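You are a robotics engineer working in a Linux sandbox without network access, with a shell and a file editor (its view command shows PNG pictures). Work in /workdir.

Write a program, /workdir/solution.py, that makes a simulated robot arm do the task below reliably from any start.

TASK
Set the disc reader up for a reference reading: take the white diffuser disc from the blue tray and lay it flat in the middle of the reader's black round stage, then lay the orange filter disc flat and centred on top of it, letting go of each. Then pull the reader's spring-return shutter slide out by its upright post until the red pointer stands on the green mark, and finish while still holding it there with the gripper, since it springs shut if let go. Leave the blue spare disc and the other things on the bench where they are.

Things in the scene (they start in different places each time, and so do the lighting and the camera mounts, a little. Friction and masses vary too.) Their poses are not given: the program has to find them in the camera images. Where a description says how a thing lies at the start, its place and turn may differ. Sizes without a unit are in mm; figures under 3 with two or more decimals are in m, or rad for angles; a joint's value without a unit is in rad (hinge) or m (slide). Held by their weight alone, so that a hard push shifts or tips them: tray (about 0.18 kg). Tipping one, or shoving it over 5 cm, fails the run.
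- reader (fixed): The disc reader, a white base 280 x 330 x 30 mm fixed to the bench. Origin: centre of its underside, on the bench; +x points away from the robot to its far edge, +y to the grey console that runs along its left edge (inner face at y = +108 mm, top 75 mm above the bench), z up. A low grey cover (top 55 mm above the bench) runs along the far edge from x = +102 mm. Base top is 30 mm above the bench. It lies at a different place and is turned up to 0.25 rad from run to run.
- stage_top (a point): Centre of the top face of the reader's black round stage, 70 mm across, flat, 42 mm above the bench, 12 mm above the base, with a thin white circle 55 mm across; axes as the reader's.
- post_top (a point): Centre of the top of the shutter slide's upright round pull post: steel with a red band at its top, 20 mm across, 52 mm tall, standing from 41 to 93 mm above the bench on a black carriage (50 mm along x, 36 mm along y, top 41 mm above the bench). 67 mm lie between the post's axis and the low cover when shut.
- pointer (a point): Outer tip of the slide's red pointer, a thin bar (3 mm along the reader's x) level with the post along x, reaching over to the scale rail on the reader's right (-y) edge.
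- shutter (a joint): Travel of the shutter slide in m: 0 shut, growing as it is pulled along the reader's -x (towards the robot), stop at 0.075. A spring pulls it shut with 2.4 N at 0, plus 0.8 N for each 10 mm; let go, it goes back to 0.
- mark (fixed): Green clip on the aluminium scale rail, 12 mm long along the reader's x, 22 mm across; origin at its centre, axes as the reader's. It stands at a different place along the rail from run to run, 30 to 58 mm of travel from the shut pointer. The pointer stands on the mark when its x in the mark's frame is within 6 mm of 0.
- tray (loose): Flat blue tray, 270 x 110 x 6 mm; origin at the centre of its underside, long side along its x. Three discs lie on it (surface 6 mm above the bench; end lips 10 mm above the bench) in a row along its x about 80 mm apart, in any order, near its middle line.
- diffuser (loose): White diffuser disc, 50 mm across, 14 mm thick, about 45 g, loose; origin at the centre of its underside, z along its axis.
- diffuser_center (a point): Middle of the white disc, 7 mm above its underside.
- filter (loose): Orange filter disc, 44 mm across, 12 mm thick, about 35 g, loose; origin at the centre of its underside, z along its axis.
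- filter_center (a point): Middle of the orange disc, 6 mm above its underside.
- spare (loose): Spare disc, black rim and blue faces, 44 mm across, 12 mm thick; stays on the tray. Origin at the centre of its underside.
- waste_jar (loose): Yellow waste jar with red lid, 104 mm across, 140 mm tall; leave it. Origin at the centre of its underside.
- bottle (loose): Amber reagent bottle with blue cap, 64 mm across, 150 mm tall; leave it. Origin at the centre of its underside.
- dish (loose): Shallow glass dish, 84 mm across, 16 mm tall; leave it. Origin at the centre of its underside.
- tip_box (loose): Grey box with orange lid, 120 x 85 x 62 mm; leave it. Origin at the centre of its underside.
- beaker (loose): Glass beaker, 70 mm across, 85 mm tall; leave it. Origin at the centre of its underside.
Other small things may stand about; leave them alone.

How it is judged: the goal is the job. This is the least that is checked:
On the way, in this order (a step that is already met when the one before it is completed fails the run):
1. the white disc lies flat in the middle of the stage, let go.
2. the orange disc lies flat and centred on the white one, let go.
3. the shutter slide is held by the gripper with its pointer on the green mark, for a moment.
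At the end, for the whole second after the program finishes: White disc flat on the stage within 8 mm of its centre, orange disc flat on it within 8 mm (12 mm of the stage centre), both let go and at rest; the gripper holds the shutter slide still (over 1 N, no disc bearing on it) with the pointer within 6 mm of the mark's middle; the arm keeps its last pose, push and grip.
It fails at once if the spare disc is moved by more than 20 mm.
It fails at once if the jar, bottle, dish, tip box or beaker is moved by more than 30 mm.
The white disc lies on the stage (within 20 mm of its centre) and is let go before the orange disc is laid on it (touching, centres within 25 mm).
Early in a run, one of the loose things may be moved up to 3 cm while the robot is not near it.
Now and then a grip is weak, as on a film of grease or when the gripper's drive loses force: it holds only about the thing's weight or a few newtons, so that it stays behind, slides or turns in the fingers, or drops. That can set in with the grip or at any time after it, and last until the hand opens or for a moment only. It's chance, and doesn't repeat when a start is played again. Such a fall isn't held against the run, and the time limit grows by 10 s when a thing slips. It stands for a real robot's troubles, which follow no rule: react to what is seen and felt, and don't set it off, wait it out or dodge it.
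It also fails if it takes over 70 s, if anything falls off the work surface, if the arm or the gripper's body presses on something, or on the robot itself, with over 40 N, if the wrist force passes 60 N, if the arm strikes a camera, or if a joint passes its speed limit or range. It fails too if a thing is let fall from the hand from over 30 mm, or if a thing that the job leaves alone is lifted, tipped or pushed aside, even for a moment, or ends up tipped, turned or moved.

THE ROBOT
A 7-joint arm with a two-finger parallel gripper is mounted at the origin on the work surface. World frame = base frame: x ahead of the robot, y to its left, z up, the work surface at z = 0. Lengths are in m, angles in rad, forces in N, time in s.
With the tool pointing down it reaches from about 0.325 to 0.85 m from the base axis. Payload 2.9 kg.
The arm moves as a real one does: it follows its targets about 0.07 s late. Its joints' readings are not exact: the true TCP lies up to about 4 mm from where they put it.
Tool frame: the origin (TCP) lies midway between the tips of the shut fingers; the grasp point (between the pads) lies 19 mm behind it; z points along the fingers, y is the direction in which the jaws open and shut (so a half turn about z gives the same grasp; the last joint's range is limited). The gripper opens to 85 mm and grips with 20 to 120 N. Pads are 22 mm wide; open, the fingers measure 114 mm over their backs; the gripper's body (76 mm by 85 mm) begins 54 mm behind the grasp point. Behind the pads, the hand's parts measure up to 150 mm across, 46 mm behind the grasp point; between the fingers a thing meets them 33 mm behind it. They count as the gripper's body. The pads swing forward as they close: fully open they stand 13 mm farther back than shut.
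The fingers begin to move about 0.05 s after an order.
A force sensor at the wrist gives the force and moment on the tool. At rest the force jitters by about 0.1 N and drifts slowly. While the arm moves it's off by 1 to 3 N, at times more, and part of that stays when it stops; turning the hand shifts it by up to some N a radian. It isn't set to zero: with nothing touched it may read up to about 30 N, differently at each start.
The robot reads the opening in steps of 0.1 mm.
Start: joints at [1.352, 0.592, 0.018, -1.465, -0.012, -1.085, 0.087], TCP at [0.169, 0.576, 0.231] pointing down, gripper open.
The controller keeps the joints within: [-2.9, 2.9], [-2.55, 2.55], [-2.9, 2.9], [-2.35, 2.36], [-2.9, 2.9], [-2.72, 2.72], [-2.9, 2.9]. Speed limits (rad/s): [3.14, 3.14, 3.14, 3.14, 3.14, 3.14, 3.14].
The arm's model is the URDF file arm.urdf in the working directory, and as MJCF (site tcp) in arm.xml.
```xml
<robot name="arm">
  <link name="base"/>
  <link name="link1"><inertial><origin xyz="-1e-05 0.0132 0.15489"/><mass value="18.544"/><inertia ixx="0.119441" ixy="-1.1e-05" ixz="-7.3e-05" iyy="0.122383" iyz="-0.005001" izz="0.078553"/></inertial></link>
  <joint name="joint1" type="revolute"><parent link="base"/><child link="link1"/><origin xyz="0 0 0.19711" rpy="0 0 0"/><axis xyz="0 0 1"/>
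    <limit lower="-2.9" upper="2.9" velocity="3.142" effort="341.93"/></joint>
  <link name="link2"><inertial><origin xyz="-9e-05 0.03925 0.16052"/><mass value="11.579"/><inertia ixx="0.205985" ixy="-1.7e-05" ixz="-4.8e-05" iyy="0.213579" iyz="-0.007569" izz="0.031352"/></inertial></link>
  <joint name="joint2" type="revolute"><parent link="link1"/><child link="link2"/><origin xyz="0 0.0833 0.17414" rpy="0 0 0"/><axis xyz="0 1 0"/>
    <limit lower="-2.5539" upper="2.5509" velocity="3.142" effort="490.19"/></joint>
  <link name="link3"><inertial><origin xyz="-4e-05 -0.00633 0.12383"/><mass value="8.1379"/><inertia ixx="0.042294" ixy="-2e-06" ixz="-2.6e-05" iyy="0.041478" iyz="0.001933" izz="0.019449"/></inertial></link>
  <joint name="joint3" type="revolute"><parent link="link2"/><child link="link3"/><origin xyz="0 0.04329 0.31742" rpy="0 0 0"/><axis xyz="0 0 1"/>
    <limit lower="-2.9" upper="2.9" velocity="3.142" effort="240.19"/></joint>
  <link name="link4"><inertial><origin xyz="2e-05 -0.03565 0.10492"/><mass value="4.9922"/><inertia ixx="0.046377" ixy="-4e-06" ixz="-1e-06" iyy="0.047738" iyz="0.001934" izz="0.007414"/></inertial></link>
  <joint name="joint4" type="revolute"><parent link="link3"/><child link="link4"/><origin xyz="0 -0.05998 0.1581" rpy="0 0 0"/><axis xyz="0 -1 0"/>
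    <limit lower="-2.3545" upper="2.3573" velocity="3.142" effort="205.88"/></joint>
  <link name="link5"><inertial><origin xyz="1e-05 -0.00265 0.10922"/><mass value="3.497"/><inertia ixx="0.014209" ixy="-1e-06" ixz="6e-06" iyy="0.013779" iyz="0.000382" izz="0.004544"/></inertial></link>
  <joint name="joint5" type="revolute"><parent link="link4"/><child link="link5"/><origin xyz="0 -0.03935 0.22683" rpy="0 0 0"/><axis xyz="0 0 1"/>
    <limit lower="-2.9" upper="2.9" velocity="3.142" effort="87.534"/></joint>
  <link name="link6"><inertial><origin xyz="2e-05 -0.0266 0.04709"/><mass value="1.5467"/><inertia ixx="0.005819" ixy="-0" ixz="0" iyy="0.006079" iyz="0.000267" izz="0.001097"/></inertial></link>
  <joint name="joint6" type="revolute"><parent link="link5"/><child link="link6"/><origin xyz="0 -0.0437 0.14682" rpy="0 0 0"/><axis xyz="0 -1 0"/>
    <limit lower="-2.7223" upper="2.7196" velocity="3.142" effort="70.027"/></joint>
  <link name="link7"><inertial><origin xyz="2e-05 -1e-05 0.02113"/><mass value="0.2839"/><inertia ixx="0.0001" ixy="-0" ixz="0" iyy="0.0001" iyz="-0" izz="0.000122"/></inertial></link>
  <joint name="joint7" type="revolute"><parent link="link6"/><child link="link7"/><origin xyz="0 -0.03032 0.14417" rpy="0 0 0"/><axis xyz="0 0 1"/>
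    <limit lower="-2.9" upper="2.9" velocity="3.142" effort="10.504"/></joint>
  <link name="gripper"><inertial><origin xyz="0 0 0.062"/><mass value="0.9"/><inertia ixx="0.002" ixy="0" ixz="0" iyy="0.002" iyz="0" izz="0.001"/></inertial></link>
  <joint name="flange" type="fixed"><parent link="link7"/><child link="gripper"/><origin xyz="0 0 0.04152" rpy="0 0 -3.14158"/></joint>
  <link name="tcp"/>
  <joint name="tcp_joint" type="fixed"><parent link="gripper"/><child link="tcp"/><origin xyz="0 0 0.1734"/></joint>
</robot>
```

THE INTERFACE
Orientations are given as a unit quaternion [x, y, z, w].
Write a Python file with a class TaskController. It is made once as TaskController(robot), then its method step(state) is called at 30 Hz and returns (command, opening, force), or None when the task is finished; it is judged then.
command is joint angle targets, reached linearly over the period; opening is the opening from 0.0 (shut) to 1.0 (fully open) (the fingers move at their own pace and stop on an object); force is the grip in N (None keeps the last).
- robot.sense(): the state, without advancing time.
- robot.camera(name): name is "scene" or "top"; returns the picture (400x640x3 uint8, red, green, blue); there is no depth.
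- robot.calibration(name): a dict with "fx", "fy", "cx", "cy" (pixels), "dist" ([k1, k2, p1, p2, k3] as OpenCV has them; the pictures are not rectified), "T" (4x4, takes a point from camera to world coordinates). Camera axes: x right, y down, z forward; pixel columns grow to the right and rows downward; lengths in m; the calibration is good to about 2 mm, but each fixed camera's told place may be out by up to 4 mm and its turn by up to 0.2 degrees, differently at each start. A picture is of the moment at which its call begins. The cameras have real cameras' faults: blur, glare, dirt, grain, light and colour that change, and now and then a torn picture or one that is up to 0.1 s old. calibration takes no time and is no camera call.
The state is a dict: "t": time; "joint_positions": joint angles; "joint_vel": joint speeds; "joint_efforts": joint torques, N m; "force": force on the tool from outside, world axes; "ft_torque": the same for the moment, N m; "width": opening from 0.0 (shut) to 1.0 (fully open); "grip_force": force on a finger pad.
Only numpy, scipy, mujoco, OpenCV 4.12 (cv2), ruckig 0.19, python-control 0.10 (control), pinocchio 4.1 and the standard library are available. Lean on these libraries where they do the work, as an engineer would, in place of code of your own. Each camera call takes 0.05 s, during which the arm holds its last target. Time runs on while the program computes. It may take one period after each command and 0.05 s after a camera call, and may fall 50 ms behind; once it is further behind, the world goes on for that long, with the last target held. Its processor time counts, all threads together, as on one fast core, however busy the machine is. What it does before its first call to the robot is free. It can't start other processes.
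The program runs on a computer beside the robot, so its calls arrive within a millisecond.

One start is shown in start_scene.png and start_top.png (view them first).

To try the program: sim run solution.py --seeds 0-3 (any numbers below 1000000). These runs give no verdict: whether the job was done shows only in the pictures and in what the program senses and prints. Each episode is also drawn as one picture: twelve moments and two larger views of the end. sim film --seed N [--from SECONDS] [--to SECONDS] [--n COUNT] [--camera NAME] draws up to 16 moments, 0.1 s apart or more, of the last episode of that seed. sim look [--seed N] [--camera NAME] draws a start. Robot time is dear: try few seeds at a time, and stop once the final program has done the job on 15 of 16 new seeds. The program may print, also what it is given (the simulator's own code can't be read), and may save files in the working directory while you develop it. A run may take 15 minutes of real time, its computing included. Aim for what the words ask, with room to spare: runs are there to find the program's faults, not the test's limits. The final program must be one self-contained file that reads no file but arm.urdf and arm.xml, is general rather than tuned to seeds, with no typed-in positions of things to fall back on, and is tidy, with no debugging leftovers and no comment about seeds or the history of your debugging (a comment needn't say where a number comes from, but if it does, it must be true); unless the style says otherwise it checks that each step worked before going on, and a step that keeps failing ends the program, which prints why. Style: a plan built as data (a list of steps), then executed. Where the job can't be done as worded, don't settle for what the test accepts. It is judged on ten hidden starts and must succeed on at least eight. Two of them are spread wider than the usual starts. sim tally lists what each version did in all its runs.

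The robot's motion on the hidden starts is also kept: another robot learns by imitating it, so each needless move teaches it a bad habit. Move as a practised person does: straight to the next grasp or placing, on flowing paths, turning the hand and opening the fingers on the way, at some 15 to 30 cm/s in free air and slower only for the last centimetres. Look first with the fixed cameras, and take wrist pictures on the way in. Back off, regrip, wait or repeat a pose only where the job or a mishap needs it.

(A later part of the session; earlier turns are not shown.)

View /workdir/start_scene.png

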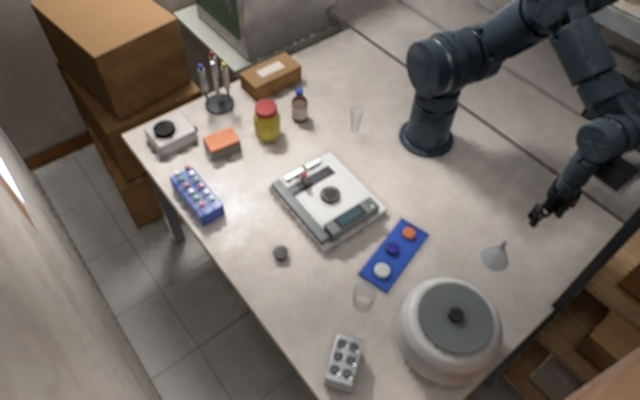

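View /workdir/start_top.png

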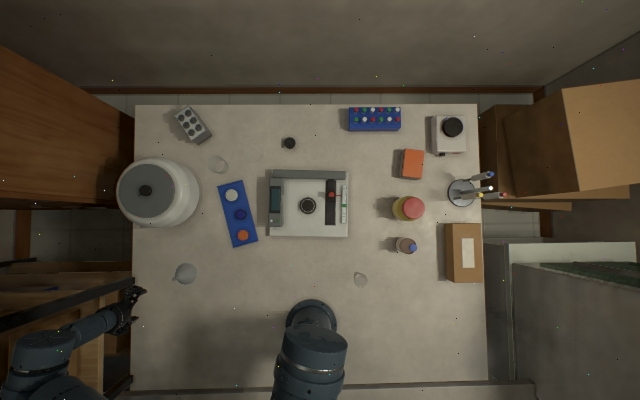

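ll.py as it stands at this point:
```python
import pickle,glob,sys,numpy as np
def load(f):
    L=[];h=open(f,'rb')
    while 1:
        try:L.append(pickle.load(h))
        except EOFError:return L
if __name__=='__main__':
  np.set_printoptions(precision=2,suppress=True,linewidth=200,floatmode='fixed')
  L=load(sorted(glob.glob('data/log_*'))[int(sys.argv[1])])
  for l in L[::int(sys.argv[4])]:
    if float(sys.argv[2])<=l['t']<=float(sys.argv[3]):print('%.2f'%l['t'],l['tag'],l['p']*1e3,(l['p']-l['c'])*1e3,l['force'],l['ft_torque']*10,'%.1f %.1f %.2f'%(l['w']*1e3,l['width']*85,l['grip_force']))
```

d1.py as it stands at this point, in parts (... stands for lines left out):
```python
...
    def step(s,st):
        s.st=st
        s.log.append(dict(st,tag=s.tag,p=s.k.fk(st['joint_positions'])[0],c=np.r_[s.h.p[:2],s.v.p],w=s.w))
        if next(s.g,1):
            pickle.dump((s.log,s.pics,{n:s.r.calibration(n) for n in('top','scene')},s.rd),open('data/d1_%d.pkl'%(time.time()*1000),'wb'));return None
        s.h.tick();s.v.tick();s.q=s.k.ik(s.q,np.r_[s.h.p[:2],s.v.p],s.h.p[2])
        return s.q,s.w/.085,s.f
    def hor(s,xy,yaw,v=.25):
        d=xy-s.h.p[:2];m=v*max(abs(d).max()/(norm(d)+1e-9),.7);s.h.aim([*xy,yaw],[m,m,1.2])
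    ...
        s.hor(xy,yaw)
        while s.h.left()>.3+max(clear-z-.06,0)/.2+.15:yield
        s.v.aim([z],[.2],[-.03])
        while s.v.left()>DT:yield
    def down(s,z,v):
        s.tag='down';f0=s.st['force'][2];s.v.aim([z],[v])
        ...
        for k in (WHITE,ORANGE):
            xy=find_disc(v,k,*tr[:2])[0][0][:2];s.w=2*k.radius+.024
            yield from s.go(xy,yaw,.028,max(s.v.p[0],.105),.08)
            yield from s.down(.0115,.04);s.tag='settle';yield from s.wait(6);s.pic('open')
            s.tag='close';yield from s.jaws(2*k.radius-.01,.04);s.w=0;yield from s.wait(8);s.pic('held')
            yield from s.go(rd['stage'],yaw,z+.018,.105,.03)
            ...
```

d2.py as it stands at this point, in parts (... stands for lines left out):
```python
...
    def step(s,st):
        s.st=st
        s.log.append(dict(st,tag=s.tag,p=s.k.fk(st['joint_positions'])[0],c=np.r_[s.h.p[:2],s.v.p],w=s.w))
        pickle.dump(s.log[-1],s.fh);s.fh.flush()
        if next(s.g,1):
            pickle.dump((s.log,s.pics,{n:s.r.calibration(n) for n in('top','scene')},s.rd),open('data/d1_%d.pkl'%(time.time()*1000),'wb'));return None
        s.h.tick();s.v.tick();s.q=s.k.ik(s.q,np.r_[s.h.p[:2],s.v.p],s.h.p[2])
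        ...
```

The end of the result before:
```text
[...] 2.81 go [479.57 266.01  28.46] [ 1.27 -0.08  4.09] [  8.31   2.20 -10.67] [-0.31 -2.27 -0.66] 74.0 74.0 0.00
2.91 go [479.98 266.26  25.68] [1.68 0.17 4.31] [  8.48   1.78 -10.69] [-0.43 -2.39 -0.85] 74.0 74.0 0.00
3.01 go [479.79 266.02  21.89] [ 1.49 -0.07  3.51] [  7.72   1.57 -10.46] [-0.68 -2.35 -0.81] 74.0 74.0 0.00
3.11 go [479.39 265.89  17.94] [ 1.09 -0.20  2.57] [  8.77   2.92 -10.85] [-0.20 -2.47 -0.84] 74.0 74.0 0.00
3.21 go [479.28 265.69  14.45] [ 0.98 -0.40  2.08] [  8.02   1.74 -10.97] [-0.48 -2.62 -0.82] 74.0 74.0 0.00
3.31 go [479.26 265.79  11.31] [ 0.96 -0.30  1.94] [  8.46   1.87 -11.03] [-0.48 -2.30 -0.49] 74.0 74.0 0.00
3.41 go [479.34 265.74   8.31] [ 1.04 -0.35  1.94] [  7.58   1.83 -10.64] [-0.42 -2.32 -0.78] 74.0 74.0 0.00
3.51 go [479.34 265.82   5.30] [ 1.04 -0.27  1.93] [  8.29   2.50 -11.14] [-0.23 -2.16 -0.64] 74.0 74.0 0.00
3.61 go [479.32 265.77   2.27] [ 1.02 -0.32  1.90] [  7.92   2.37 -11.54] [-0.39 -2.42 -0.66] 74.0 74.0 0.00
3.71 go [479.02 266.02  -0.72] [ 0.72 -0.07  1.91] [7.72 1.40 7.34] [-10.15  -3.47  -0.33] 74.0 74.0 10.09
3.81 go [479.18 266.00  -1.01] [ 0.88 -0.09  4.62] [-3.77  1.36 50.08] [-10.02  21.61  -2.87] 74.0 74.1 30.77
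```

```bash
cd /workdir; python - <<'E'
s=open('d1.py').read()
s=s.replace("        if next(s.g,1):","        pickle.dump(s.log[-1],s.fh);s.fh.flush()\n        if next(s.g,1):")
s=s.replace("s.log=[];","s.fh=open('data/log_%d.pkl'%(time.time()*1000),'wb');s.off=s.q-s.k.ik(s.q,p,s.h.p[2]);s.n=0;s.log=[];")
s=s.replace("return s.q,","s.n+=1;u=min(s.n/30,1);return s.q+s.off*(1-u*u*(3-2*u)),")
s=s.replace("while s.v.left()>DT:yield","while s.v.p[0]>z+.001:yield")
s=s.replace("s.down(.0115,.04)","s.down(.008,.04)")
open('d1.py','w').write(s)
E
sim run d1.py --seeds 0; python ll.py -1 0 3 3;python ll.py -1 3 30 1 | awk '$2!="go" || NR%4==0'
```

```text
seed 0: ran (24.16 s, 0.11 s of it while the program computed)
  peaks (forces smoothed over 0.04 s; joint_speed as a share of its limit): {'wrist_N': 43.58, 'joint_speed': 0.43}
seed 0 drawn, picture: /workdir/pics/film_24_0.png
1 run
0.00  [166.84 571.25 222.74] [0.00 0.00 0.00] [  3.55   6.75 -11.31] [ 1.72 -2.20 -0.80] 85.0 85.0 0.00
0.46 go [166.99 571.53 222.61] [-0.52  0.92 -0.14] [ 3.69  6.81 -9.72] [ 1.97 -2.22 -0.67] 74.0 79.5 0.00
0.56 go [166.32 568.16 219.41] [-5.85  2.13 -3.33] [  2.46   7.48 -11.67] [ 2.00 -1.62 -0.88] 74.0 74.0 0.00
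0.66 go [171.22 560.73 215.98] [-12.64   6.17  -6.76] [  1.75   8.52 -11.42] [ 2.77 -1.23 -0.70] 74.0 74.0 0.00
0.76 go [186.93 546.76 215.80] [-13.55   8.48  -6.95] [ 1.58  5.93 -9.91] [ 2.02 -2.14 -0.71] 74.0 74.0 0.00
0.86 go [205.37 529.70 218.25] [-12.97   8.91  -4.49] [  4.88   5.09 -10.97] [ 1.62 -2.36 -0.70] 74.0 74.0 0.00
0.96 go [223.84 512.21 219.65] [-12.35   8.91  -3.09] [  3.66   5.74 -10.91] [ 1.47 -2.62 -0.66] 74.0 74.0 0.00
1.06 go [241.63 494.65 219.80] [-12.42   8.85  -2.94] [  4.81   7.36 -10.88] [ 1.38 -2.38 -0.70] 74.0 74.0 0.00
1.16 go [259.40 477.12 219.82] [-12.51   8.81  -2.92] [  5.90   6.41 -10.98] [ 1.11 -2.56 -0.78] 74.0 74.0 0.00
1.26 go [277.15 459.62 219.92] [-12.62   8.81  -2.82] [  5.21   6.14 -10.93] [ 1.21 -2.67 -0.86] 74.0 74.0 0.00
1.36 go [294.89 442.16 220.03] [-12.73   8.84  -2.71] [  5.99   7.80 -12.04] [ 1.15 -2.46 -0.68] 74.0 74.0 0.00
1.46 go [312.69 424.72 220.14] [-12.79   8.90  -2.56] [  6.42   5.19 -11.79] [ 0.72 -2.83 -0.67] 74.0 74.0 0.00
1.56 go [330.58 407.43 219.98] [-12.75   9.11  -0.39] [  5.66   5.83 -10.29] [ 0.49 -2.59 -0.68] 74.0 74.0 0.00
1.66 go [348.77 390.72 217.10] [-12.43   9.89   6.06] [ 7.49  5.01 -9.90] [ 0.72 -2.86 -0.70] 74.0 74.0 0.00
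1.76 go [368.02 374.97 210.99] [-11.03  11.64  16.71] [ 7.16  5.12 -9.66] [ 0.24 -2.81 -0.80] 74.0 74.0 0.00
1.86 go [385.68 358.16 193.49] [-11.23  12.32  19.09] [  8.50   2.94 -10.89] [ 0.31 -2.46 -0.63] 74.0 74.0 0.00
1.96 go [402.82 340.22 171.93] [-11.94  11.88  17.52] [  8.79   2.54 -11.09] [ 0.02 -2.35 -0.75] 74.0 74.0 0.00
2.06 go [420.29 322.74 150.94] [-12.33  11.90  16.53] [  8.11   3.56 -10.61] [-0.29 -2.59 -0.57] 74.0 74.0 0.00
2.16 go [438.06 305.64 130.72] [-12.31  12.18  16.31] [  6.74   3.56 -11.37] [ 0.04 -2.46 -0.71] 74.0 74.0 0.00
2.26 go [454.49 287.11 109.99] [-11.33   8.79  15.58] [ 9.26  3.01 -9.54] [-0.50 -2.87 -0.76] 74.0 74.0 0.00
2.36 go [466.00 271.14  88.44] [-9.17  1.99 14.03] [  8.11   1.86 -11.31] [-1.17 -2.98 -0.80] 74.0 74.0 0.00
2.46 go [472.76 263.77  67.91] [-5.34 -2.52 13.21] [  8.51   1.34 -11.53] [-1.14 -2.94 -0.71] 74.0 74.0 0.00
2.56 go [475.72 264.17  49.39] [-2.58 -1.92 10.37] [  8.43   2.05 -10.70] [-0.65 -2.75 -0.85] 74.0 74.0 0.00
2.66 go [476.58 265.00  35.50] [-1.72 -1.09  4.63] [  8.32   2.45 -11.70] [-0.28 -2.58 -0.82] 74.0 74.0 0.00
2.76 down [477.19 264.79  29.01] [-1.11 -1.29  1.64] [  8.39   2.54 -11.91] [-0.52 -2.37 -0.83] 74.0 74.0 0.00
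2.86 down [478.65 265.56  27.35] [ 0.35 -0.53  3.78] [  8.06   1.96 -10.27] [-0.30 -2.27 -0.66] 74.0 74.0 0.00
2.96 down [479.56 266.09  24.28] [1.26 0.00 4.71] [  8.23   2.47 -10.22] [-0.36 -2.42 -0.84] 74.0 74.0 0.00
3.02 down [479.48 266.04  21.12] [ 1.18 -0.05  4.22] [  8.19   1.76 -10.01] [-0.49 -2.45 -0.82] 74.0 74.0 0.00
3.06 down [479.39 265.83  19.42] [ 1.08 -0.26  3.85] [  8.58   2.11 -10.39] [-0.66 -2.53 -0.86] 74.0 74.0 0.00
3.09 down [479.23 265.70  17.69] [ 0.93 -0.39  3.45] [  8.48   2.99 -10.57] [-0.43 -2.49 -0.68] 74.0 74.0 0.00
3.12 down [479.08 265.67  16.01] [ 0.78 -0.42  3.11] [  8.35   2.35 -11.10] [-0.52 -2.47 -0.91] 74.0 74.0 0.00
3.16 down [478.96 265.68  14.39] [ 0.66 -0.41  2.82] [  7.86   2.06 -11.40] [-0.25 -2.42 -0.83] 74.0 74.0 0.00
3.19 down [478.91 265.63  12.86] [ 0.61 -0.46  2.60] [  8.17   1.70 -10.75] [-0.49 -2.56 -0.81] 74.0 74.0 0.00
3.23 down [478.90 265.54  11.39] [ 0.60 -0.55  2.28] [  8.26   1.50 -10.52] [-0.46 -2.45 -0.74] 74.0 74.0 0.00
3.26 down [478.88 265.47   9.99] [ 0.58 -0.62  1.63] [  8.59   2.31 -10.62] [-0.39 -2.69 -0.82] 74.0 74.0 0.00
3.29 down [478.77 265.43   8.70] [ 0.47 -0.66  0.65] [  8.21   2.18 -11.05] [-0.44 -2.57 -0.77] 74.0 74.0 0.00
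3.33 down [478.55 265.38   7.67] [ 0.25 -0.71 -0.33] [  8.53   1.79 -11.30] [-0.44 -2.46 -0.75] 74.0 74.0 0.00
3.36 settle [478.33 265.27   7.04] [ 0.02 -0.82 -0.96] [  7.85   1.85 -11.47] [-0.51 -2.22 -0.48] 74.0 74.0 0.00
3.39 settle [478.28 265.17   6.89] [-0.02 -0.92 -1.11] [  7.95   1.99 -11.00] [-0.74 -2.21 -0.66] 74.0 74.0 0.00
3.42 settle [478.46 265.21   7.08] [ 0.15 -0.88 -0.92] [  7.92   1.94 -10.68] [-0.54 -2.23 -0.80] 74.0 74.0 0.00
3.46 settle [478.72 265.33   7.31] [ 0.42 -0.76 -0.69] [  8.17   2.33 -10.20] [-0.35 -2.50 -0.78] 74.0 74.0 0.00
3.49 settle [478.71 265.38   7.29] [ 0.41 -0.70 -0.71] [  8.17   2.54 -10.53] [-0.23 -2.58 -0.65] 74.0 74.0 0.00
3.52 settle [478.47 265.29   7.10] [ 0.17 -0.80 -0.90] [  8.20   2.27 -11.22] [-0.50 -2.17 -0.63] 74.0 74.0 0.00
3.66 close [478.62 265.31   7.23] [ 0.31 -0.78 -0.77] [  8.06   2.07 -10.89] [-0.25 -2.50 -0.84] 72.7 74.0 0.00
3.69 close [478.50 265.29   7.13] [ 0.20 -0.80 -0.87] [  8.05   2.07 -11.15] [-0.46 -2.42 -0.63] 71.3 73.1 0.00
3.73 close [478.39 265.35   7.08] [ 0.09 -0.74 -0.92] [  7.65   1.82 -11.12] [-0.54 -2.61 -0.82] 70.0 71.8 0.00
3.76 close [478.28 265.64   7.12] [-0.03 -0.45 -0.88] [  8.04   2.09 -11.06] [-0.39 -2.26 -0.70] 68.7 70.5 0.00
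3.79 close [478.23 266.00   7.19] [-0.08 -0.09 -0.81] [  8.19   2.18 -10.77] [-0.24 -2.42 -0.80] 67.3 69.2 0.00
3.83 close [478.13 266.19   7.19] [-0.17  0.10 -0.81] [  7.99   2.20 -10.80] [-0.21 -2.70 -0.89] 66.0 67.9 0.00
3.86 close [478.02 266.18   7.14] [-0.28  0.09 -0.86] [  8.02   2.02 -10.81] [-0.48 -2.16 -0.58] 64.7 66.6 0.00
3.89 close [477.97 266.16   7.11] [-0.33  0.07 -0.89] [  8.03   2.12 -11.15] [-0.55 -2.31 -0.68] 63.3 65.1 0.00
3.92 close [478.00 266.21   7.13] [-0.31  0.12 -0.87] [  7.97   2.09 -11.15] [-0.51 -2.44 -0.82] 62.0 63.8 0.00
3.96 close [478.01 266.27   7.17] [-0.29  0.18 -0.83] [  8.22   2.05 -10.77] [-0.38 -2.47 -0.69] 60.7 62.5 0.00
3.99 close [478.00 266.32   7.18] [-0.30  0.23 -0.82] [  8.16   2.47 -10.82] [-0.30 -2.42 -0.71] 59.3 61.2 0.00
4.03 close [477.96 266.31   7.14] [-0.34  0.22 -0.86] [  7.98   2.19 -10.95] [-0.42 -2.39 -0.66] 58.0 59.9 0.00
4.06 close [477.95 266.29   7.13] [-0.35  0.20 -0.87] [  8.06   2.19 -10.78] [-0.51 -2.55 -0.80] 56.7 58.6 0.00
4.09 close [477.96 266.28   7.14] [-0.34  0.19 -0.86] [  8.00   2.33 -10.96] [-0.33 -2.50 -0.63] 55.3 57.1 0.00
4.12 close [477.99 266.30   7.16] [-0.32  0.21 -0.84] [  8.01   2.07 -10.82] [-0.46 -2.60 -0.65] 54.0 55.8 0.00
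4.16 close [477.99 266.31   7.16] [-0.31  0.22 -0.84] [  8.05   1.75 -10.80] [-0.47 -2.37 -0.62] 52.7 54.5 0.00
4.19 close [477.96 266.29   7.15] [-0.34  0.20 -0.85] [  7.84   1.44 -10.77] [-0.97 -2.36 -0.74] 51.3 53.2 0.00
4.22 close [477.95 266.25   7.15] [-0.36  0.16 -0.85] [  7.92   1.75 -10.80] [-0.48 -2.32 -0.74] 50.0 51.9 0.00
4.26 close [477.98 266.23   7.15] [-0.32  0.14 -0.85] [  8.17   1.61 -10.80] [-0.69 -2.28 -0.85] 48.7 50.4 0.00
4.29 close [478.00 266.27   7.19] [-0.30  0.18 -0.81] [ 7.18  2.75 -2.46] [-0.06 -0.80 -0.60] 47.3 49.3 9.35
4.33 close [478.14 266.34   7.39] [-0.17  0.25 -0.61] [  7.66   1.97 -10.70] [-0.63 -2.13 -0.64] 46.0 48.8 20.75
4.36 close [478.15 266.37   7.35] [-0.15  0.28 -0.65] [ 7.92  2.35 -5.67] [-0.92 -2.00 -0.67] 44.7 48.8 21.23
4.39 close [478.17 266.38   7.35] [-0.14  0.29 -0.65] [ 7.25  2.31 -5.41] [-0.41 -0.64 -0.63] 43.3 48.8 21.25
4.42 close [478.16 266.38   7.37] [-0.14  0.29 -0.63] [ 7.79  2.54 -7.82] [-0.05 -1.94 -0.81] 42.0 48.8 21.05
4.46 close [478.16 266.38   7.35] [-0.15  0.29 -0.65] [ 7.60  2.09 -5.38] [-1.05 -1.03 -0.74] 40.7 48.8 21.21
4.49 close [478.15 266.37   7.36] [-0.15  0.28 -0.64] [ 7.48  2.61 -7.19] [-0.18 -1.53 -0.84] 40.0 48.8 21.13
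4.53 close [478.16 266.37   7.36] [-0.14  0.28 -0.64] [ 7.56  2.68 -6.32] [-0.34 -1.21 -0.71] 0.0 48.8 21.13
4.56 close [478.16 266.37   7.35] [-0.15  0.28 -0.65] [ 7.89  2.45 -6.32] [-0.62 -1.43 -0.81] 0.0 48.8 21.15
4.59 close [478.16 266.36   7.36] [-0.14  0.27 -0.64] [ 7.86  2.48 -6.68] [-0.59 -1.48 -0.65] 0.0 48.8 21.14
4.62 close [478.16 266.36   7.35] [-0.14  0.27 -0.65] [ 7.38  2.26 -6.25] [-0.59 -1.23 -0.66] 0.0 48.8 21.15
4.66 close [478.16 266.37   7.35] [-0.14  0.28 -0.65] [ 7.69  2.28 -6.33] [-0.33 -1.35 -0.69] 0.0 48.8 21.14
4.69 close [478.16 266.37   7.36] [-0.14  0.28 -0.64] [ 7.56  2.30 -6.42] [-0.57 -1.38 -0.73] 0.0 48.8 21.15
4.72 close [478.16 266.37   7.35] [-0.14  0.28 -0.65] [ 7.79  2.45 -6.40] [-0.39 -1.21 -0.90] 0.0 48.8 21.15
4.76 close [478.16 266.37   7.36] [-0.14  0.28 -0.64] [ 7.64  2.35 -6.68] [-0.48 -1.45 -0.77] 0.0 48.8 21.15
4.92 go [478.16 266.37   7.36] [-0.14  0.28 -0.94] [ 7.53  2.21 -6.53] [-0.63 -1.49 -0.67] 0.0 48.8 21.15
5.06 go [478.07 266.42   7.54] [-0.23  0.33 -8.16] [  7.95   1.87 -12.74] [-0.52 -2.51 -0.62] 0.0 48.8 20.84
5.19 go [478.10 266.09  20.40] [ -0.21   0.03 -16.05] [  7.78   0.72 -12.97] [-0.35 -2.47 -0.77] 0.0 48.8 20.85
5.33 go [477.91 264.91  48.50] [ -1.32   1.90 -14.50] [  8.31   2.39 -12.39] [-0.31 -2.62 -0.76] 0.0 48.8 20.86
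5.46 go [477.53 260.72  76.29] [ -5.98  11.96 -11.85] [  6.44   3.72 -10.96] [ 1.19 -1.83 -0.62] 0.0 48.8 20.86
5.59 go [486.49 241.04  99.43] [-5.08 19.12 -3.11] [ 6.49  3.89 -9.74] [ 0.22 -1.96 -0.63] 0.0 48.8 20.86
5.72 go [499.82 211.84 109.37] [-1.28 21.65  4.37] [ 9.62  1.49 -9.21] [-0.07 -2.99 -0.71] 0.0 48.8 20.86
5.86 go [507.09 177.83 107.58] [-3.59 19.57  2.58] [  7.94   1.55 -11.70] [-0.43 -2.05 -0.55] 0.0 48.8 20.86
5.99 go [516.66 145.58 107.44] [-3.61 19.24  2.44] [  9.68   3.47 -10.91] [-0.34 -2.80 -0.73] 0.0 48.8 20.86
6.12 go [524.72 112.98 107.45] [-5.14 18.57  2.45] [  8.11   2.82 -11.11] [-0.19 -2.42 -0.75] 0.0 48.8 20.86
6.26 go [532.38  80.57 108.91] [-7.07 18.08  3.91] [  6.43   1.43 -11.13] [-0.34 -2.28 -0.60] 0.0 48.8 20.86
6.39 go [543.84  49.22 111.08] [-5.20 18.65  6.08] [  8.03   2.10 -11.54] [-0.38 -2.53 -0.87] 0.0 48.8 20.86
6.53 go [553.24  17.32 110.83] [-5.07 17.63  6.13] [  7.19   0.95 -11.64] [-0.43 -2.36 -0.83] 0.0 48.8 20.86
6.66 go [562.51 -11.16 109.00] [-2.60 11.80 11.69] [ 10.18   1.55 -10.51] [-0.80 -2.88 -0.84] 0.0 48.8 20.86
6.79 go [564.09 -27.81  95.33] [-3.79  4.37 15.47] [  7.66   0.80 -10.53] [-0.94 -2.02 -0.85] 0.0 48.8 20.86
6.92 go [565.79 -31.81  71.03] [-2.40  1.41  6.09] [  7.40   2.36 -11.44] [-0.56 -2.68 -0.92] 0.0 48.8 20.86
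7.06 down [565.99 -31.74  58.64] [-2.20  1.47 -0.87] [  7.88   2.18 -12.16] [-0.27 -2.36 -0.57] 0.0 48.8 20.86
7.09 down [566.56 -31.85  58.05] [-1.64  1.36 -0.82] [  7.67   2.54 -11.80] [-0.51 -2.65 -0.84] 0.0 48.8 20.86
7.12 down [567.24 -31.98  57.98] [-0.95  1.23 -0.53] [  7.84   2.23 -11.14] [-0.37 -2.50 -0.61] 0.0 48.8 20.86
7.16 down [567.87 -32.11  58.13] [-0.32  1.11 -0.08] [  8.37   2.83 -10.55] [-0.41 -2.55 -0.61] 0.0 48.8 20.86
7.19 down [568.35 -32.23  58.28] [0.16 0.98 0.55] [  8.42   2.37 -10.64] [-0.19 -2.62 -0.79] 0.0 48.8 20.86
7.22 down [568.59 -32.32  58.23] [0.40 0.89 1.15] [  8.24   2.45 -11.13] [-0.18 -2.78 -0.76] 0.0 48.8 20.86
7.26 down [568.75 -32.42  58.09] [0.56 0.80 1.67] [  7.87   2.42 -11.64] [-0.37 -2.25 -0.57] 0.0 48.8 20.86
7.29 down [569.09 -32.52  58.01] [0.90 0.69 2.26] [  7.65   2.50 -11.82] [-0.46 -2.11 -0.62] 0.0 48.8 20.86
7.33 down [569.69 -32.66  58.05] [1.50 0.55 2.96] [  8.53   2.31 -11.13] [-0.59 -2.48 -0.74] 0.0 48.8 20.86
7.36 down [570.26 -32.76  57.86] [2.07 0.45 3.44] [  8.66   1.97 -10.75] [-0.68 -2.79 -0.75] 0.0 48.8 20.86
7.39 down [570.41 -32.77  57.21] [2.22 0.44 3.45] [  8.29   2.28 -10.34] [-0.42 -2.76 -0.85] 0.0 48.8 20.86
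7.42 down [570.23 -32.78  56.24] [2.04 0.43 3.16] [  7.69   2.43 -11.49] [-0.44 -2.34 -0.82] 0.0 48.8 20.86
7.46 down [570.10 -32.82  55.27] [1.90 0.39 2.85] [  7.87   2.53 -11.38] [-0.18 -2.41 -0.69] 0.0 48.8 20.86
7.49 down [570.12 -32.89  54.40] [1.93 0.32 2.65] [  8.24   2.34 -10.93] [-0.48 -2.70 -0.74] 0.0 48.8 20.86
7.53 down [570.15 -32.95  53.54] [1.96 0.27 2.45] [  8.48   2.40 -11.31] [-0.36 -2.66 -0.71] 0.0 48.8 20.86
7.56 down [570.11 -32.94  52.63] [1.92 0.27 2.21] [  8.54   2.39 -11.32] [-0.24 -2.67 -0.89] 0.0 48.8 20.86
7.59 down [570.06 -32.92  51.74] [1.87 0.29 1.99] [  8.27   2.31 -11.59] [-0.37 -2.27 -0.70] 0.0 48.8 20.86
7.62 down [570.09 -32.91  50.96] [1.90 0.30 1.87] [  8.05   2.42 -12.01] [-0.41 -2.40 -0.70] 0.0 48.8 20.86
7.66 down [570.17 -32.93  50.25] [1.97 0.29 1.83] [  8.16   2.35 -11.43] [-0.33 -2.38 -0.58] 0.0 48.8 20.86
7.69 down [570.29 -32.93  49.60] [2.09 0.29 1.85] [  8.34   2.60 -11.18] [-0.54 -2.32 -0.62] 0.0 48.8 20.86
7.72 down [570.37 -32.90  48.93] [2.18 0.31 1.85] [  7.91   2.40 -11.54] [-0.28 -2.57 -0.79] 0.0 48.8 20.86
7.76 down [570.45 -32.88  48.28] [2.26 0.33 1.86] [  8.21   2.59 -11.28] [-0.39 -2.45 -0.74] 0.0 48.8 20.86
7.79 down [570.57 -32.86  47.66] [2.38 0.36 1.91] [  8.44   2.63 -11.36] [-0.36 -2.40 -0.78] 0.0 48.8 20.86
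7.83 down [570.51 -32.84  46.99] [2.32 0.37 1.90] [  8.88   2.51 -11.33] [-0.36 -2.98 -0.77] 0.0 48.8 20.86
7.86 down [569.96 -32.85  46.18] [1.77 0.36 1.76] [  8.58   2.18 -10.68] [-0.52 -2.70 -0.76] 0.0 48.8 20.86
7.89 down [569.37 -32.85  45.30] [1.18 0.37 1.55] [  8.42   2.50 -11.01] [-0.25 -2.29 -0.66] 0.0 48.8 20.86
7.92 down [568.97 -32.83  44.46] [0.77 0.38 1.37] [  8.13   2.80 -10.96] [-0.33 -2.49 -0.74] 0.0 48.8 20.86
7.96 down [568.70 -32.83  43.70] [0.51 0.38 1.27] [  7.93   2.23 -11.42] [-0.50 -2.42 -0.77] 0.0 48.8 20.86
7.99 down [568.69 -32.85  43.34] [0.50 0.37 1.59] [4.21 4.33 5.43] [ 4.24  6.27 -0.76] 0.0 48.8 22.23
8.03 placed [568.95 -32.94  43.35] [0.76 0.27 0.01] [5.91 4.15 5.50] [ 3.58  2.81 -0.73] 0.0 48.8 22.18
8.06 placed [568.96 -32.93  43.29] [ 0.77  0.28 -0.05] [ 4.32  4.44 12.02] [ 3.95  7.38 -0.80] 0.0 48.8 22.72
8.09 placed [568.96 -32.95  43.32] [ 0.77  0.27 -0.02] [5.10 5.01 8.75] [ 4.67  4.72 -0.68] 0.0 48.8 22.48
8.12 placed [568.96 -32.94  43.31] [ 0.76  0.27 -0.03] [4.83 4.44 9.68] [ 3.72  5.22 -0.69] 0.0 48.8 22.52
8.16 placed [568.96 -32.94  43.30] [ 0.76  0.27 -0.04] [ 4.77  4.42 10.35] [ 3.75  5.65 -0.80] 0.0 48.8 22.61
8.19 placed [568.95 -32.95  43.31] [ 0.76  0.26 -0.03] [5.12 4.77 9.31] [ 4.37  5.20 -0.82] 0.0 48.8 22.50
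8.32 open [568.97 -32.94  43.32] [ 0.77  0.27 -0.03] [4.86 4.20 9.82] [ 4.21  5.60 -0.93] 74.0 48.8 22.55
8.36 open [569.17 -32.91  43.16] [ 0.97  0.30 -0.18] [ 9.39  1.27 -9.55] [-0.51 -3.67 -0.66] 74.0 50.1 0.00
8.39 open [568.54 -32.76  42.36] [ 0.35  0.45 -0.98] [  8.14   2.21 -10.25] [-0.20 -2.45 -0.79] 74.0 54.6 0.00
8.43 open [567.81 -32.76  41.76] [-0.38  0.46 -1.59] [  7.33   2.16 -11.58] [-0.30 -1.88 -0.70] 74.0 59.4 0.00
8.46 open [567.99 -32.84  42.04] [-0.20  0.38 -1.30] [  7.25   2.32 -11.02] [-0.40 -1.77 -0.86] 74.0 64.2 0.00
8.49 open [568.86 -32.90  42.70] [ 0.67  0.32 -0.64] [  8.81   2.12 -10.13] [-0.30 -2.86 -0.62] 74.0 68.9 0.00
8.53 open [569.07 -32.84  42.88] [ 0.88  0.37 -0.46] [ 8.73  2.44 -9.97] [-0.46 -3.15 -0.72] 74.0 73.1 0.00
< truncated lines 140-260 >
...0.79 0.45 1.31] [  8.13   2.76 -11.32] [-0.54 -2.34 -0.68] 0.0 42.7 20.41
16.76 down [569.13 -32.74  61.83] [0.94 0.47 1.37] [  7.91   2.61 -11.01] [-0.40 -2.37 -0.68] 0.0 42.7 20.41
16.79 down [569.28 -32.73  61.23] [1.09 0.49 1.43] [  8.07   2.07 -11.47] [-0.49 -2.39 -0.85] 0.0 42.7 20.41
16.82 down [569.44 -32.71  60.64] [1.24 0.51 1.51] [  8.42   2.38 -10.77] [-0.46 -2.43 -0.72] 0.0 42.7 20.41
16.86 down [569.58 -32.70  60.03] [1.39 0.51 1.57] [  8.41   2.02 -10.81] [-0.17 -2.42 -0.70] 0.0 42.7 20.41
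16.89 down [569.72 -32.67  59.42] [1.53 0.54 1.62] [  8.74   1.89 -10.95] [-0.42 -2.52 -0.61] 0.0 42.7 20.41
16.93 down [569.85 -32.66  58.80] [1.65 0.55 1.67] [  8.58   1.98 -11.13] [-0.45 -2.44 -0.70] 0.0 42.7 20.41
16.96 down [569.97 -32.64  58.17] [1.78 0.57 1.71] [  8.05   1.81 -11.13] [-0.56 -2.45 -0.67] 0.0 42.7 20.41
16.99 down [570.06 -32.66  57.76] [1.87 0.56 1.96] [5.04 4.18 5.20] [ 3.43  4.97 -0.69] 0.0 42.7 21.70
17.02 placed [570.39 -32.78  57.78] [2.20 0.44 0.02] [5.88 3.48 3.50] [ 2.39  2.78 -0.78] 0.0 42.7 21.50
17.06 placed [570.39 -32.77  57.73] [ 2.20  0.44 -0.03] [4.95 3.97 8.89] [ 2.12  5.39 -0.88] 0.0 42.7 21.93
17.09 placed [570.38 -32.77  57.74] [ 2.19  0.44 -0.02] [5.45 3.99 6.90] [ 2.73  3.71 -0.59] 0.0 42.7 21.81
17.12 placed [570.38 -32.77  57.75] [ 2.19  0.45 -0.01] [5.44 3.61 6.65] [ 1.98  3.93 -0.77] 0.0 42.7 21.77
17.16 placed [570.39 -32.77  57.74] [ 2.20  0.45 -0.01] [5.07 3.80 7.65] [ 2.22  4.39 -0.73] 0.0 42.7 21.84
17.19 placed [570.38 -32.77  57.74] [ 2.19  0.45 -0.02] [5.40 3.98 6.79] [ 2.59  3.73 -0.70] 0.0 42.7 21.80
17.32 open [570.39 -32.78  57.74] [ 2.19  0.44 -0.01] [5.25 3.88 6.78] [ 2.25  4.31 -0.65] 68.0 42.7 21.82
17.36 open [570.57 -32.74  57.61] [ 2.37  0.47 -0.14] [ 8.99  1.51 -9.70] [-0.67 -3.39 -0.81] 68.0 44.2 0.00
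17.39 open [569.97 -32.58  56.89] [ 1.78  0.63 -0.86] [  8.43   2.11 -10.62] [-0.16 -2.46 -0.67] 68.0 48.5 0.00
17.43 open [569.36 -32.54  56.35] [ 1.17  0.67 -1.41] [  7.21   2.21 -11.88] [-0.25 -1.85 -0.72] 68.0 53.3 0.00
17.46 open [569.53 -32.63  56.58] [ 1.34  0.58 -1.17] [  7.48   2.18 -11.46] [-0.48 -1.87 -0.65] 68.0 58.3 0.00
17.49 open [570.26 -32.70  57.18] [ 2.07  0.51 -0.57] [  8.69   1.94 -10.67] [-0.72 -2.84 -0.64] 68.0 63.1 0.00
17.52 open [570.44 -32.67  57.35] [ 2.24  0.54 -0.41] [  8.53   2.16 -10.27] [-0.58 -2.79 -0.82] 68.0 67.1 0.00
17.56 open [569.96 -32.57  56.97] [ 1.77  0.65 -0.78] [  7.68   2.29 -11.48] [-0.51 -2.27 -0.76] 68.0 67.9 0.00
17.59 open [569.64 -32.55  56.63] [ 1.45  0.66 -1.13] [  7.78   2.50 -11.67] [-0.47 -1.97 -0.63] 68.0 68.0 0.00
17.62 open [569.74 -32.62  56.69] [ 1.55  0.59 -1.07] [  7.98   2.27 -11.68] [-0.60 -2.26 -0.83] 68.0 68.0 0.00
17.73 go [570.05 -32.58  57.00] [ 1.85  0.63 -1.75] [  7.66   2.34 -11.19] [-0.43 -2.56 -0.74] 50.0 62.2 0.00
17.86 go [569.67 -32.58  57.59] [  1.48   0.64 -11.85] [  9.29   2.79 -12.45] [-0.41 -3.08 -0.71] 50.0 50.0 0.00
17.99 go [563.59 -33.22  73.39] [ -4.61  -0.01 -17.04] [  7.46   3.02 -11.78] [-0.39 -2.65 -0.65] 50.0 50.0 0.00
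18.12 go [564.65 -33.17  99.11] [-3.74  0.24 -9.73] [  7.79   2.19 -10.70] [-0.19 -2.70 -0.67] 50.0 50.0 0.00
18.26 go [568.93 -33.95 115.31] [-0.98  4.32  0.44] [ 8.09  2.77 -9.73] [ 0.07 -2.75 -0.86] 50.0 50.0 0.00
18.39 go [570.49 -42.75 116.91] [-0.99  5.80  1.91] [  7.91   3.21 -10.40] [-0.29 -2.19 -0.76] 50.0 50.0 0.00
18.52 go [572.99 -53.97 119.17] [-0.06  5.23  4.17] [  7.54   3.17 -11.00] [-0.02 -2.42 -0.90] 50.0 50.0 0.00
18.66 go [575.28 -64.84 120.63] [0.66 5.02 5.63] [  8.10   4.23 -11.42] [ 0.24 -2.72 -0.76] 50.0 50.0 0.00
18.79 go [576.57 -75.55 120.36] [0.38 4.96 5.36] [ 7.45  5.03 -9.71] [ 0.67 -2.63 -0.73] 50.0 50.0 0.00
18.93 go [578.06 -86.18 120.23] [0.30 4.98 5.23] [  7.08   5.64 -10.74] [ 0.98 -2.61 -0.79] 50.0 50.0 0.00
19.06 go [579.61 -96.83 120.22] [0.28 4.98 5.22] [  5.24   5.78 -10.45] [ 1.14 -2.34 -0.91] 50.0 50.0 0.00
19.19 go [ 581.15 -107.51  120.21] [0.25 4.96 5.21] [  3.83   6.98 -10.13] [ 1.41 -2.07 -0.70] 50.0 50.0 0.00
19.32 go [ 582.87 -118.19  120.04] [0.39 4.93 7.41] [  4.05   6.36 -11.13] [ 1.45 -1.78 -0.85] 50.0 50.0 0.00
19.46 go [ 583.06 -128.50  114.74] [-0.99  4.11 13.13] [  3.27   7.17 -10.04] [ 1.54 -2.40 -0.77] 50.0 50.0 0.00
19.59 go [ 581.23 -135.05  100.82] [-4.07  0.39  8.80] [  3.18   6.90 -11.50] [ 1.15 -1.80 -0.77] 50.0 50.0 0.00
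19.66 down [ 582.77 -135.24   94.79] [-2.55  0.22  4.99] [  3.25   7.50 -11.24] [ 1.86 -2.29 -0.69] 50.0 50.0 0.00
19.69 down [ 583.00 -134.84   92.52] [-2.32  0.62  3.78] [  3.39   6.94 -11.79] [ 1.78 -1.85 -0.83] 50.0 50.0 0.00
19.73 down [ 583.17 -134.69   90.90] [-2.15  0.77  3.49] [  2.76   7.50 -11.13] [ 2.13 -1.94 -0.87] 50.0 50.0 0.00
19.76 down [ 583.64 -134.98   89.79] [-1.68  0.48  4.19] [  3.01   7.10 -10.93] [ 1.83 -1.85 -0.71] 50.0 50.0 0.00
19.79 down [ 584.35 -135.41   88.81] [-0.97  0.04  5.52] [  2.80   6.95 -10.44] [ 1.47 -1.80 -0.73] 50.0 50.0 0.00
19.82 down [ 585.28 -135.62   87.57] [-0.05 -0.16  6.87] [  2.66   6.44 -10.47] [ 1.54 -1.68 -0.67] 50.0 50.0 0.00
19.86 down [ 586.37 -135.52   85.83] [ 1.05 -0.06  7.79] [  3.03   6.45 -10.56] [ 1.65 -2.04 -0.53] 50.0 50.0 0.00
19.89 down [ 587.36 -135.36   83.54] [2.03 0.09 8.16] [  2.87   6.87 -10.26] [ 1.98 -2.14 -0.60] 50.0 50.0 0.00
19.93 down [ 588.03 -135.38   80.81] [2.71 0.08 8.10] [ 3.27  6.92 -9.98] [ 1.80 -1.95 -0.49] 50.0 50.0 0.00
19.96 down [ 588.46 -135.60   77.85] [ 3.14 -0.14  7.67] [ 3.38  6.73 -9.92] [ 1.75 -1.73 -0.65] 50.0 50.0 0.00
19.99 down [ 588.76 -135.76   74.81] [ 3.43 -0.31  6.80] [  3.94   6.69 -10.54] [ 1.54 -1.96 -0.83] 50.0 50.0 0.00
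20.02 down [ 588.99 -135.70   71.80] [ 3.67 -0.25  5.41] [  3.30   6.68 -10.92] [ 1.69 -1.92 -0.82] 50.0 50.0 0.00
20.06 down [ 589.13 -135.47   69.05] [ 3.81 -0.01  3.57] [  3.77   6.93 -11.80] [ 1.70 -2.13 -0.74] 50.0 50.0 0.00
20.09 down [ 588.94 -135.26   66.72] [3.61 0.20 1.63] [  4.62   6.84 -11.56] [ 1.79 -2.58 -0.66] 50.0 50.0 0.00
20.12 down [ 588.00 -135.13   64.94] [ 2.68  0.32 -0.06] [  3.59   6.68 -11.25] [ 1.65 -2.11 -0.63] 50.0 50.0 0.00
20.16 down [ 586.92 -135.13   63.87] [ 1.60  0.33 -1.13] [  3.26   6.50 -11.44] [ 1.62 -1.60 -0.76] 50.0 50.0 0.00
20.19 settle [ 586.25 -135.12   63.56] [ 0.93  0.33 -1.44] [  3.22   6.87 -11.02] [ 1.76 -1.66 -0.62] 50.0 50.0 0.00
20.23 settle [ 586.06 -135.10   63.79] [ 0.74  0.36 -1.21] [  2.79   6.97 -10.84] [ 1.55 -1.82 -0.80] 50.0 50.0 0.00
20.26 settle [ 586.17 -135.02   64.01] [ 0.85  0.44 -0.99] [  3.74   7.06 -10.21] [ 1.74 -2.24 -0.67] 50.0 50.0 0.00
20.29 settle [ 586.06 -134.88   63.85] [ 0.74  0.58 -1.15] [  3.80   7.00 -10.39] [ 1.58 -2.32 -0.88] 50.0 50.0 0.00
20.32 settle [ 585.62 -134.85   63.51] [ 0.30  0.61 -1.49] [  3.69   7.19 -11.04] [ 1.95 -1.96 -0.68] 50.0 50.0 0.00
20.36 settle [ 585.22 -134.92   63.31] [-0.10  0.54 -1.69] [  2.95   7.22 -11.13] [ 1.70 -1.94 -0.67] 50.0 50.0 0.00
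20.39 close [ 585.08 -135.20   63.39] [-0.25  0.26 -1.61] [  3.35   6.75 -10.55] [ 1.67 -1.86 -0.54] 48.7 50.0 0.00
20.43 close [ 585.11 -135.38   63.54] [-0.21  0.08 -1.46] [  3.56   6.61 -10.94] [ 1.52 -2.08 -0.78] 47.3 49.1 0.00
20.46 close [ 585.07 -135.36   63.53] [-0.25  0.10 -1.47] [  3.66   6.90 -10.72] [ 1.69 -2.44 -0.78] 46.0 47.8 0.00
20.49 close [ 584.90 -135.30   63.38] [-0.42  0.15 -1.62] [  3.27   6.95 -11.09] [ 1.75 -2.25 -0.77] 44.7 46.5 0.00
20.52 close [ 584.69 -135.32   63.24] [-0.63  0.14 -1.76] [  3.58   6.79 -10.84] [ 1.77 -2.17 -0.75] 43.3 45.2 0.00
20.56 close [ 584.59 -135.38   63.24] [-0.73  0.08 -1.76] [  3.62   6.84 -10.89] [ 1.56 -2.24 -0.77] 42.0 43.9 0.00
20.59 close [ 584.58 -135.39   63.29] [-0.75  0.07 -1.71] [  4.05   6.72 -10.79] [ 1.75 -2.09 -0.82] 40.7 42.4 0.00
20.62 close [ 584.57 -135.34   63.30] [-0.75  0.12 -1.70] [  3.68   7.10 -10.96] [ 1.79 -2.24 -0.82] 39.3 41.1 0.00
20.66 close [ 584.52 -135.27   63.23] [-0.80  0.18 -1.77] [  3.67   6.96 -11.11] [ 1.65 -2.16 -0.58] 38.0 39.8 0.00
20.69 close [ 584.45 -135.26   63.18] [-0.88  0.19 -1.82] [  3.94   6.94 -10.69] [ 1.84 -2.19 -0.62] 36.7 38.5 0.00
20.73 close [ 584.38 -135.30   63.16] [-0.94  0.16 -1.84] [  3.37   7.14 -11.00] [ 1.57 -2.18 -0.94] 35.3 37.2 0.00
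20.76 close [ 584.37 -135.34   63.19] [-0.95  0.11 -1.81] [  3.90   6.87 -10.88] [ 1.73 -2.23 -0.89] 34.0 35.9 0.00
20.79 close [ 584.38 -135.34   63.20] [-0.94  0.12 -1.80] [  3.69   6.70 -10.91] [ 1.68 -2.01 -0.69] 32.7 34.4 0.00
20.82 close [ 584.37 -135.28   63.18] [-0.95  0.17 -1.82] [  3.51   6.70 -10.75] [ 1.78 -1.97 -0.81] 31.3 33.1 0.00
20.86 close [ 584.34 -135.25   63.15] [-0.98  0.21 -1.85] [  3.74   6.82 -10.66] [ 1.86 -2.11 -0.79] 30.0 31.8 0.00
20.89 close [ 584.30 -135.27   63.14] [-1.02  0.18 -1.86] [  3.59   6.65 -10.86] [ 1.86 -1.97 -0.80] 28.7 30.5 0.00
20.93 close [ 584.29 -135.30   63.15] [-1.03  0.15 -1.85] [  3.43   7.02 -10.98] [ 1.69 -1.95 -0.80] 27.3 29.2 0.00
20.96 close [ 584.26 -135.53   63.19] [-1.06 -0.07 -1.81] [  3.85   7.11 -10.78] [ 1.84 -2.21 -0.75] 26.0 27.8 0.00
20.99 close [ 584.18 -135.95   63.28] [-1.14 -0.50 -1.72] [  3.43   6.79 -10.69] [ 1.60 -2.38 -0.77] 24.7 26.4 0.00
21.02 close [ 584.08 -136.33   63.36] [-1.24 -0.88 -1.64] [  3.27   7.19 -10.69] [ 1.68 -2.04 -0.65] 23.3 25.1 0.00
21.06 close [ 584.03 -136.59   63.42] [-1.29 -1.13 -1.58] [  3.40   6.58 -10.65] [ 1.57 -2.02 -0.79] 22.0 23.8 0.00
21.09 close [ 583.99 -136.65   63.41] [-1.33 -1.19 -1.59] [  3.64   6.77 -10.69] [ 1.70 -1.93 -0.69] 20.7 22.5 0.00
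21.12 close [ 583.98 -136.53   63.37] [-1.34 -1.07 -1.63] [  3.37   7.01 -10.77] [ 1.71 -1.90 -0.64] 19.3 21.2 0.00
21.16 close [ 584.21 -136.41   63.40] [-1.11 -0.96 -1.60] [  3.72   7.17 -10.71] [ 2.23  1.00 -0.70] 18.0 19.8 1.53
21.19 close [ 584.18 -136.41   63.51] [-1.14 -0.95 -1.49] [  2.09   7.30 -15.41] [ 2.46  1.12 -0.57] 16.7 19.3 22.56
21.23 close [ 584.18 -136.41   63.55] [-1.14 -0.96 -1.45] [  2.51   6.97 -19.03] [ 1.95  0.21 -0.56] 15.3 19.3 22.11
21.26 close [ 584.18 -136.40   63.56] [-1.14 -0.95 -1.44] [  2.19   6.55 -20.93] [ 0.71  0.89 -0.63] 14.0 19.3 22.01
21.29 close [ 584.18 -136.38   63.60] [-1.14 -0.93 -1.40] [  3.00   6.12 -25.45] [-0.66 -0.88 -0.61] 12.7 19.3 21.58
21.32 close [ 584.17 -136.39   63.59] [-1.16 -0.93 -1.41] [  2.89   5.80 -25.28] [-0.43 -0.56 -0.58] 11.3 19.3 21.55
21.36 close [ 584.18 -136.39   63.61] [-1.15 -0.93 -1.39] [  2.95   6.05 -26.40] [-0.27 -1.02 -0.55] 10.0 19.3 21.44
21.39 close [ 584.17 -136.37   63.62] [-1.15 -0.92 -1.38] [  2.99   5.59 -27.66] [-1.19 -1.26 -0.64] 0.0 19.3 21.31
21.43 close [ 584.16 -136.37   63.63] [-1.16 -0.91 -1.37] [  3.40   5.60 -28.16] [-1.55 -1.69 -0.59] 0.0 19.3 21.26
21.46 close [ 584.13 -136.38   63.63] [-1.19 -0.92 -1.37] [  4.59   5.60 -29.04] [-1.92 -4.48 -0.66] 0.0 19.3 21.21
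21.49 close [ 584.10 -136.36   63.64] [-1.22 -0.90 -1.36] [  5.53   4.79 -30.76] [-3.21 -6.55 -0.46] 0.0 19.3 20.97
21.52 close [ 584.00 -136.33   63.65] [-1.32 -0.87 -1.35] [  5.49   4.93 -30.84] [-3.52 -6.39 -0.58] 0.0 19.3 20.93
21.56 close [ 583.93 -136.31   63.66] [-1.39 -0.86 -1.34] [  5.51   4.72 -32.75] [-3.29 -6.63 -0.57] 0.0 19.3 20.76
21.59 close [ 583.88 -136.30   63.67] [-1.44 -0.84 -1.33] [  5.59   4.36 -33.58] [-3.44 -6.57 -0.57] 0.0 19.3 20.70
21.62 close [ 583.84 -136.29   63.68] [-1.48 -0.83 -1.32] [  5.55   4.34 -34.47] [-4.10 -6.47 -0.53] 0.0 19.3 20.61
21.76 pull [ 583.67 -136.23   63.71] [-1.63 -0.78 -1.29] [  5.45   4.40 -36.83] [-4.08 -6.61 -0.32] 0.0 19.3 20.41
21.79 pull [ 583.60 -136.20   63.71] [-1.53 -0.79 -1.29] [  5.38   3.21 -37.65] [-6.72 -5.90 -0.55] 0.0 19.3 20.42
21.82 pull [ 583.45 -136.13   63.71] [-1.20 -0.84 -1.29] [  5.38   1.15 -38.15] [-10.14  -5.46  -0.59] 0.0 19.3 20.43
21.86 pull [ 583.22 -136.07   63.71] [-0.52 -1.01 -1.29] [  4.76   0.82 -37.77] [-10.35  -5.11  -0.56] 0.0 19.3 20.44
21.89 pull [ 583.15 -136.05   63.71] [ 0.89 -1.36 -1.29] [  5.07   0.85 -37.46] [-10.51  -5.02  -0.74] 0.0 19.3 20.54
21.93 pull [ 582.72 -135.93   63.68] [ 2.44 -1.74 -1.32] [  5.77   0.77 -35.43] [-11.29  -5.07  -0.71] 0.0 19.3 20.67
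21.96 pull [ 581.61 -135.67   63.67] [ 3.64 -2.06 -1.33] [  6.20   1.09 -35.28] [-11.00  -5.15  -0.82] 0.0 19.3 20.76
21.99 pull [ 579.82 -135.23   63.67] [ 4.39 -2.25 -1.33] [  5.89   0.09 -34.58] [-11.15  -5.59  -0.61] 0.0 19.3 20.76
22.02 pull [ 577.51 -134.66   63.67] [ 4.66 -2.33 -1.33] [  5.79   0.20 -35.90] [-12.06  -5.67  -0.75] 0.0 19.3 20.75
22.06 pull [ 574.84 -133.98   63.67] [ 4.58 -2.31 -1.33] [  5.91  -0.46 -37.47] [-12.73  -5.84  -0.59] 0.0 19.3 20.59
22.09 pull [ 572.02 -133.29   63.68] [ 4.35 -2.26 -1.32] [  6.01  -1.08 -39.95] [-13.58  -6.40  -0.74] 0.0 19.3 20.50
22.12 pull [ 569.19 -132.59   63.69] [ 4.10 -2.21 -1.31] [  5.97  -1.65 -42.35] [-14.15  -6.62  -0.80] 0.0 19.3 20.57
22.16 pull [ 566.41 -131.90   63.69] [ 3.88 -2.16 -1.31] [  5.54  -0.97 -45.26] [-14.75  -6.88  -0.49] 0.0 19.3 20.64
22.19 pull [ 563.72 -131.23   63.69] [ 3.60 -2.10 -1.31] [  6.41  -1.13 -46.71] [-15.38  -7.48  -0.42] 0.0 19.3 20.69
22.23 pull [ 561.11 -130.59   63.70] [ 3.12 -1.99 -1.30] [  6.41  -1.89 -47.52] [-15.99  -7.49  -0.55] 0.0 19.3 20.73
22.26 pull [ 558.62 -129.97   63.69] [ 2.30 -1.79 -1.31] [  5.96  -2.18 -48.47] [-16.29  -7.95  -0.45] 0.0 19.3 20.77
22.29 pull [ 556.37 -129.42   63.70] [ 1.15 -1.52 -1.30] [  6.19  -2.09 -49.69] [-16.53  -7.92  -0.59] 0.0 19.3 20.89
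22.32 pull [ 554.50 -128.95   63.73] [-0.11 -1.20 -1.27] [  6.49  -2.07 -51.73] [-17.04  -7.83  -0.69] 0.0 19.3 20.94
22.36 pull [ 553.12 -128.61   63.74] [-1.22 -0.92 -1.26] [  5.80  -1.98 -53.47] [-17.49  -7.70  -0.55] 0.0 19.3 20.92
22.39 pull [ 552.33 -128.41   63.75] [-1.95 -0.74 -1.25] [  5.85  -2.30 -53.63] [-17.13  -7.52  -0.65] 0.0 19.3 21.00
22.43 pull [ 552.07 -128.34   63.74] [-2.21 -0.68 -1.26] [  6.58  -2.36 -53.65] [-17.40  -7.69  -0.77] 0.0 19.3 20.97
22.46 pull [ 552.08 -128.36   63.73] [-2.21 -0.69 -1.27] [  5.90  -1.87 -52.16] [-16.58  -6.57  -0.70] 0.0 19.3 21.06
22.49 pull [ 552.17 -128.38   63.73] [-2.11 -0.71 -1.27] [  6.34  -2.12 -52.21] [-16.35  -6.71  -0.74] 0.0 19.3 21.15
22.52 pull [ 552.17 -128.37   63.74] [-2.11 -0.70 -1.26] [  6.56  -2.29 -52.75] [-16.84  -7.53  -0.77] 0.0 19.3 21.15
22.56 pull [ 552.17 -128.37   63.73] [-2.12 -0.71 -1.27] [  6.53  -2.71 -52.45] [-17.39  -7.22  -0.62] 0.0 19.3 21.15
22.59 pull [ 552.17 -128.37   63.73] [-2.12 -0.70 -1.27] [  6.52  -2.27 -52.15] [-16.88  -7.21  -1.00] 0.0 19.3 21.15
22.62 pull [ 552.17 -128.38   63.74] [-2.11 -0.71 -1.26] [  6.68  -2.45 -52.57] [-16.76  -7.38  -0.72] 0.0 19.3 21.14
22.66 pull [ 552.17 -128.37   63.73] [-2.12 -0.70 -1.27] [  6.39  -2.44 -52.39] [-17.08  -7.30  -0.81] 0.0 19.3 21.14
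22.69 pull [ 552.17 -128.37   63.74] [-2.12 -0.71 -1.26] [  6.40  -2.38 -52.55] [-16.89  -7.46  -0.72] 0.0 19.3 21.14
22.73 pull [ 552.17 -128.37   63.74] [-2.11 -0.71 -1.26] [  6.39  -2.43 -52.72] [-16.89  -7.54  -0.76] 0.0 19.3 21.14
22.76 pull [ 552.17 -128.37   63.74] [-2.11 -0.71 -1.26] [  6.07  -2.22 -52.34] [-16.88  -7.40  -0.79] 0.0 19.3 21.14
```

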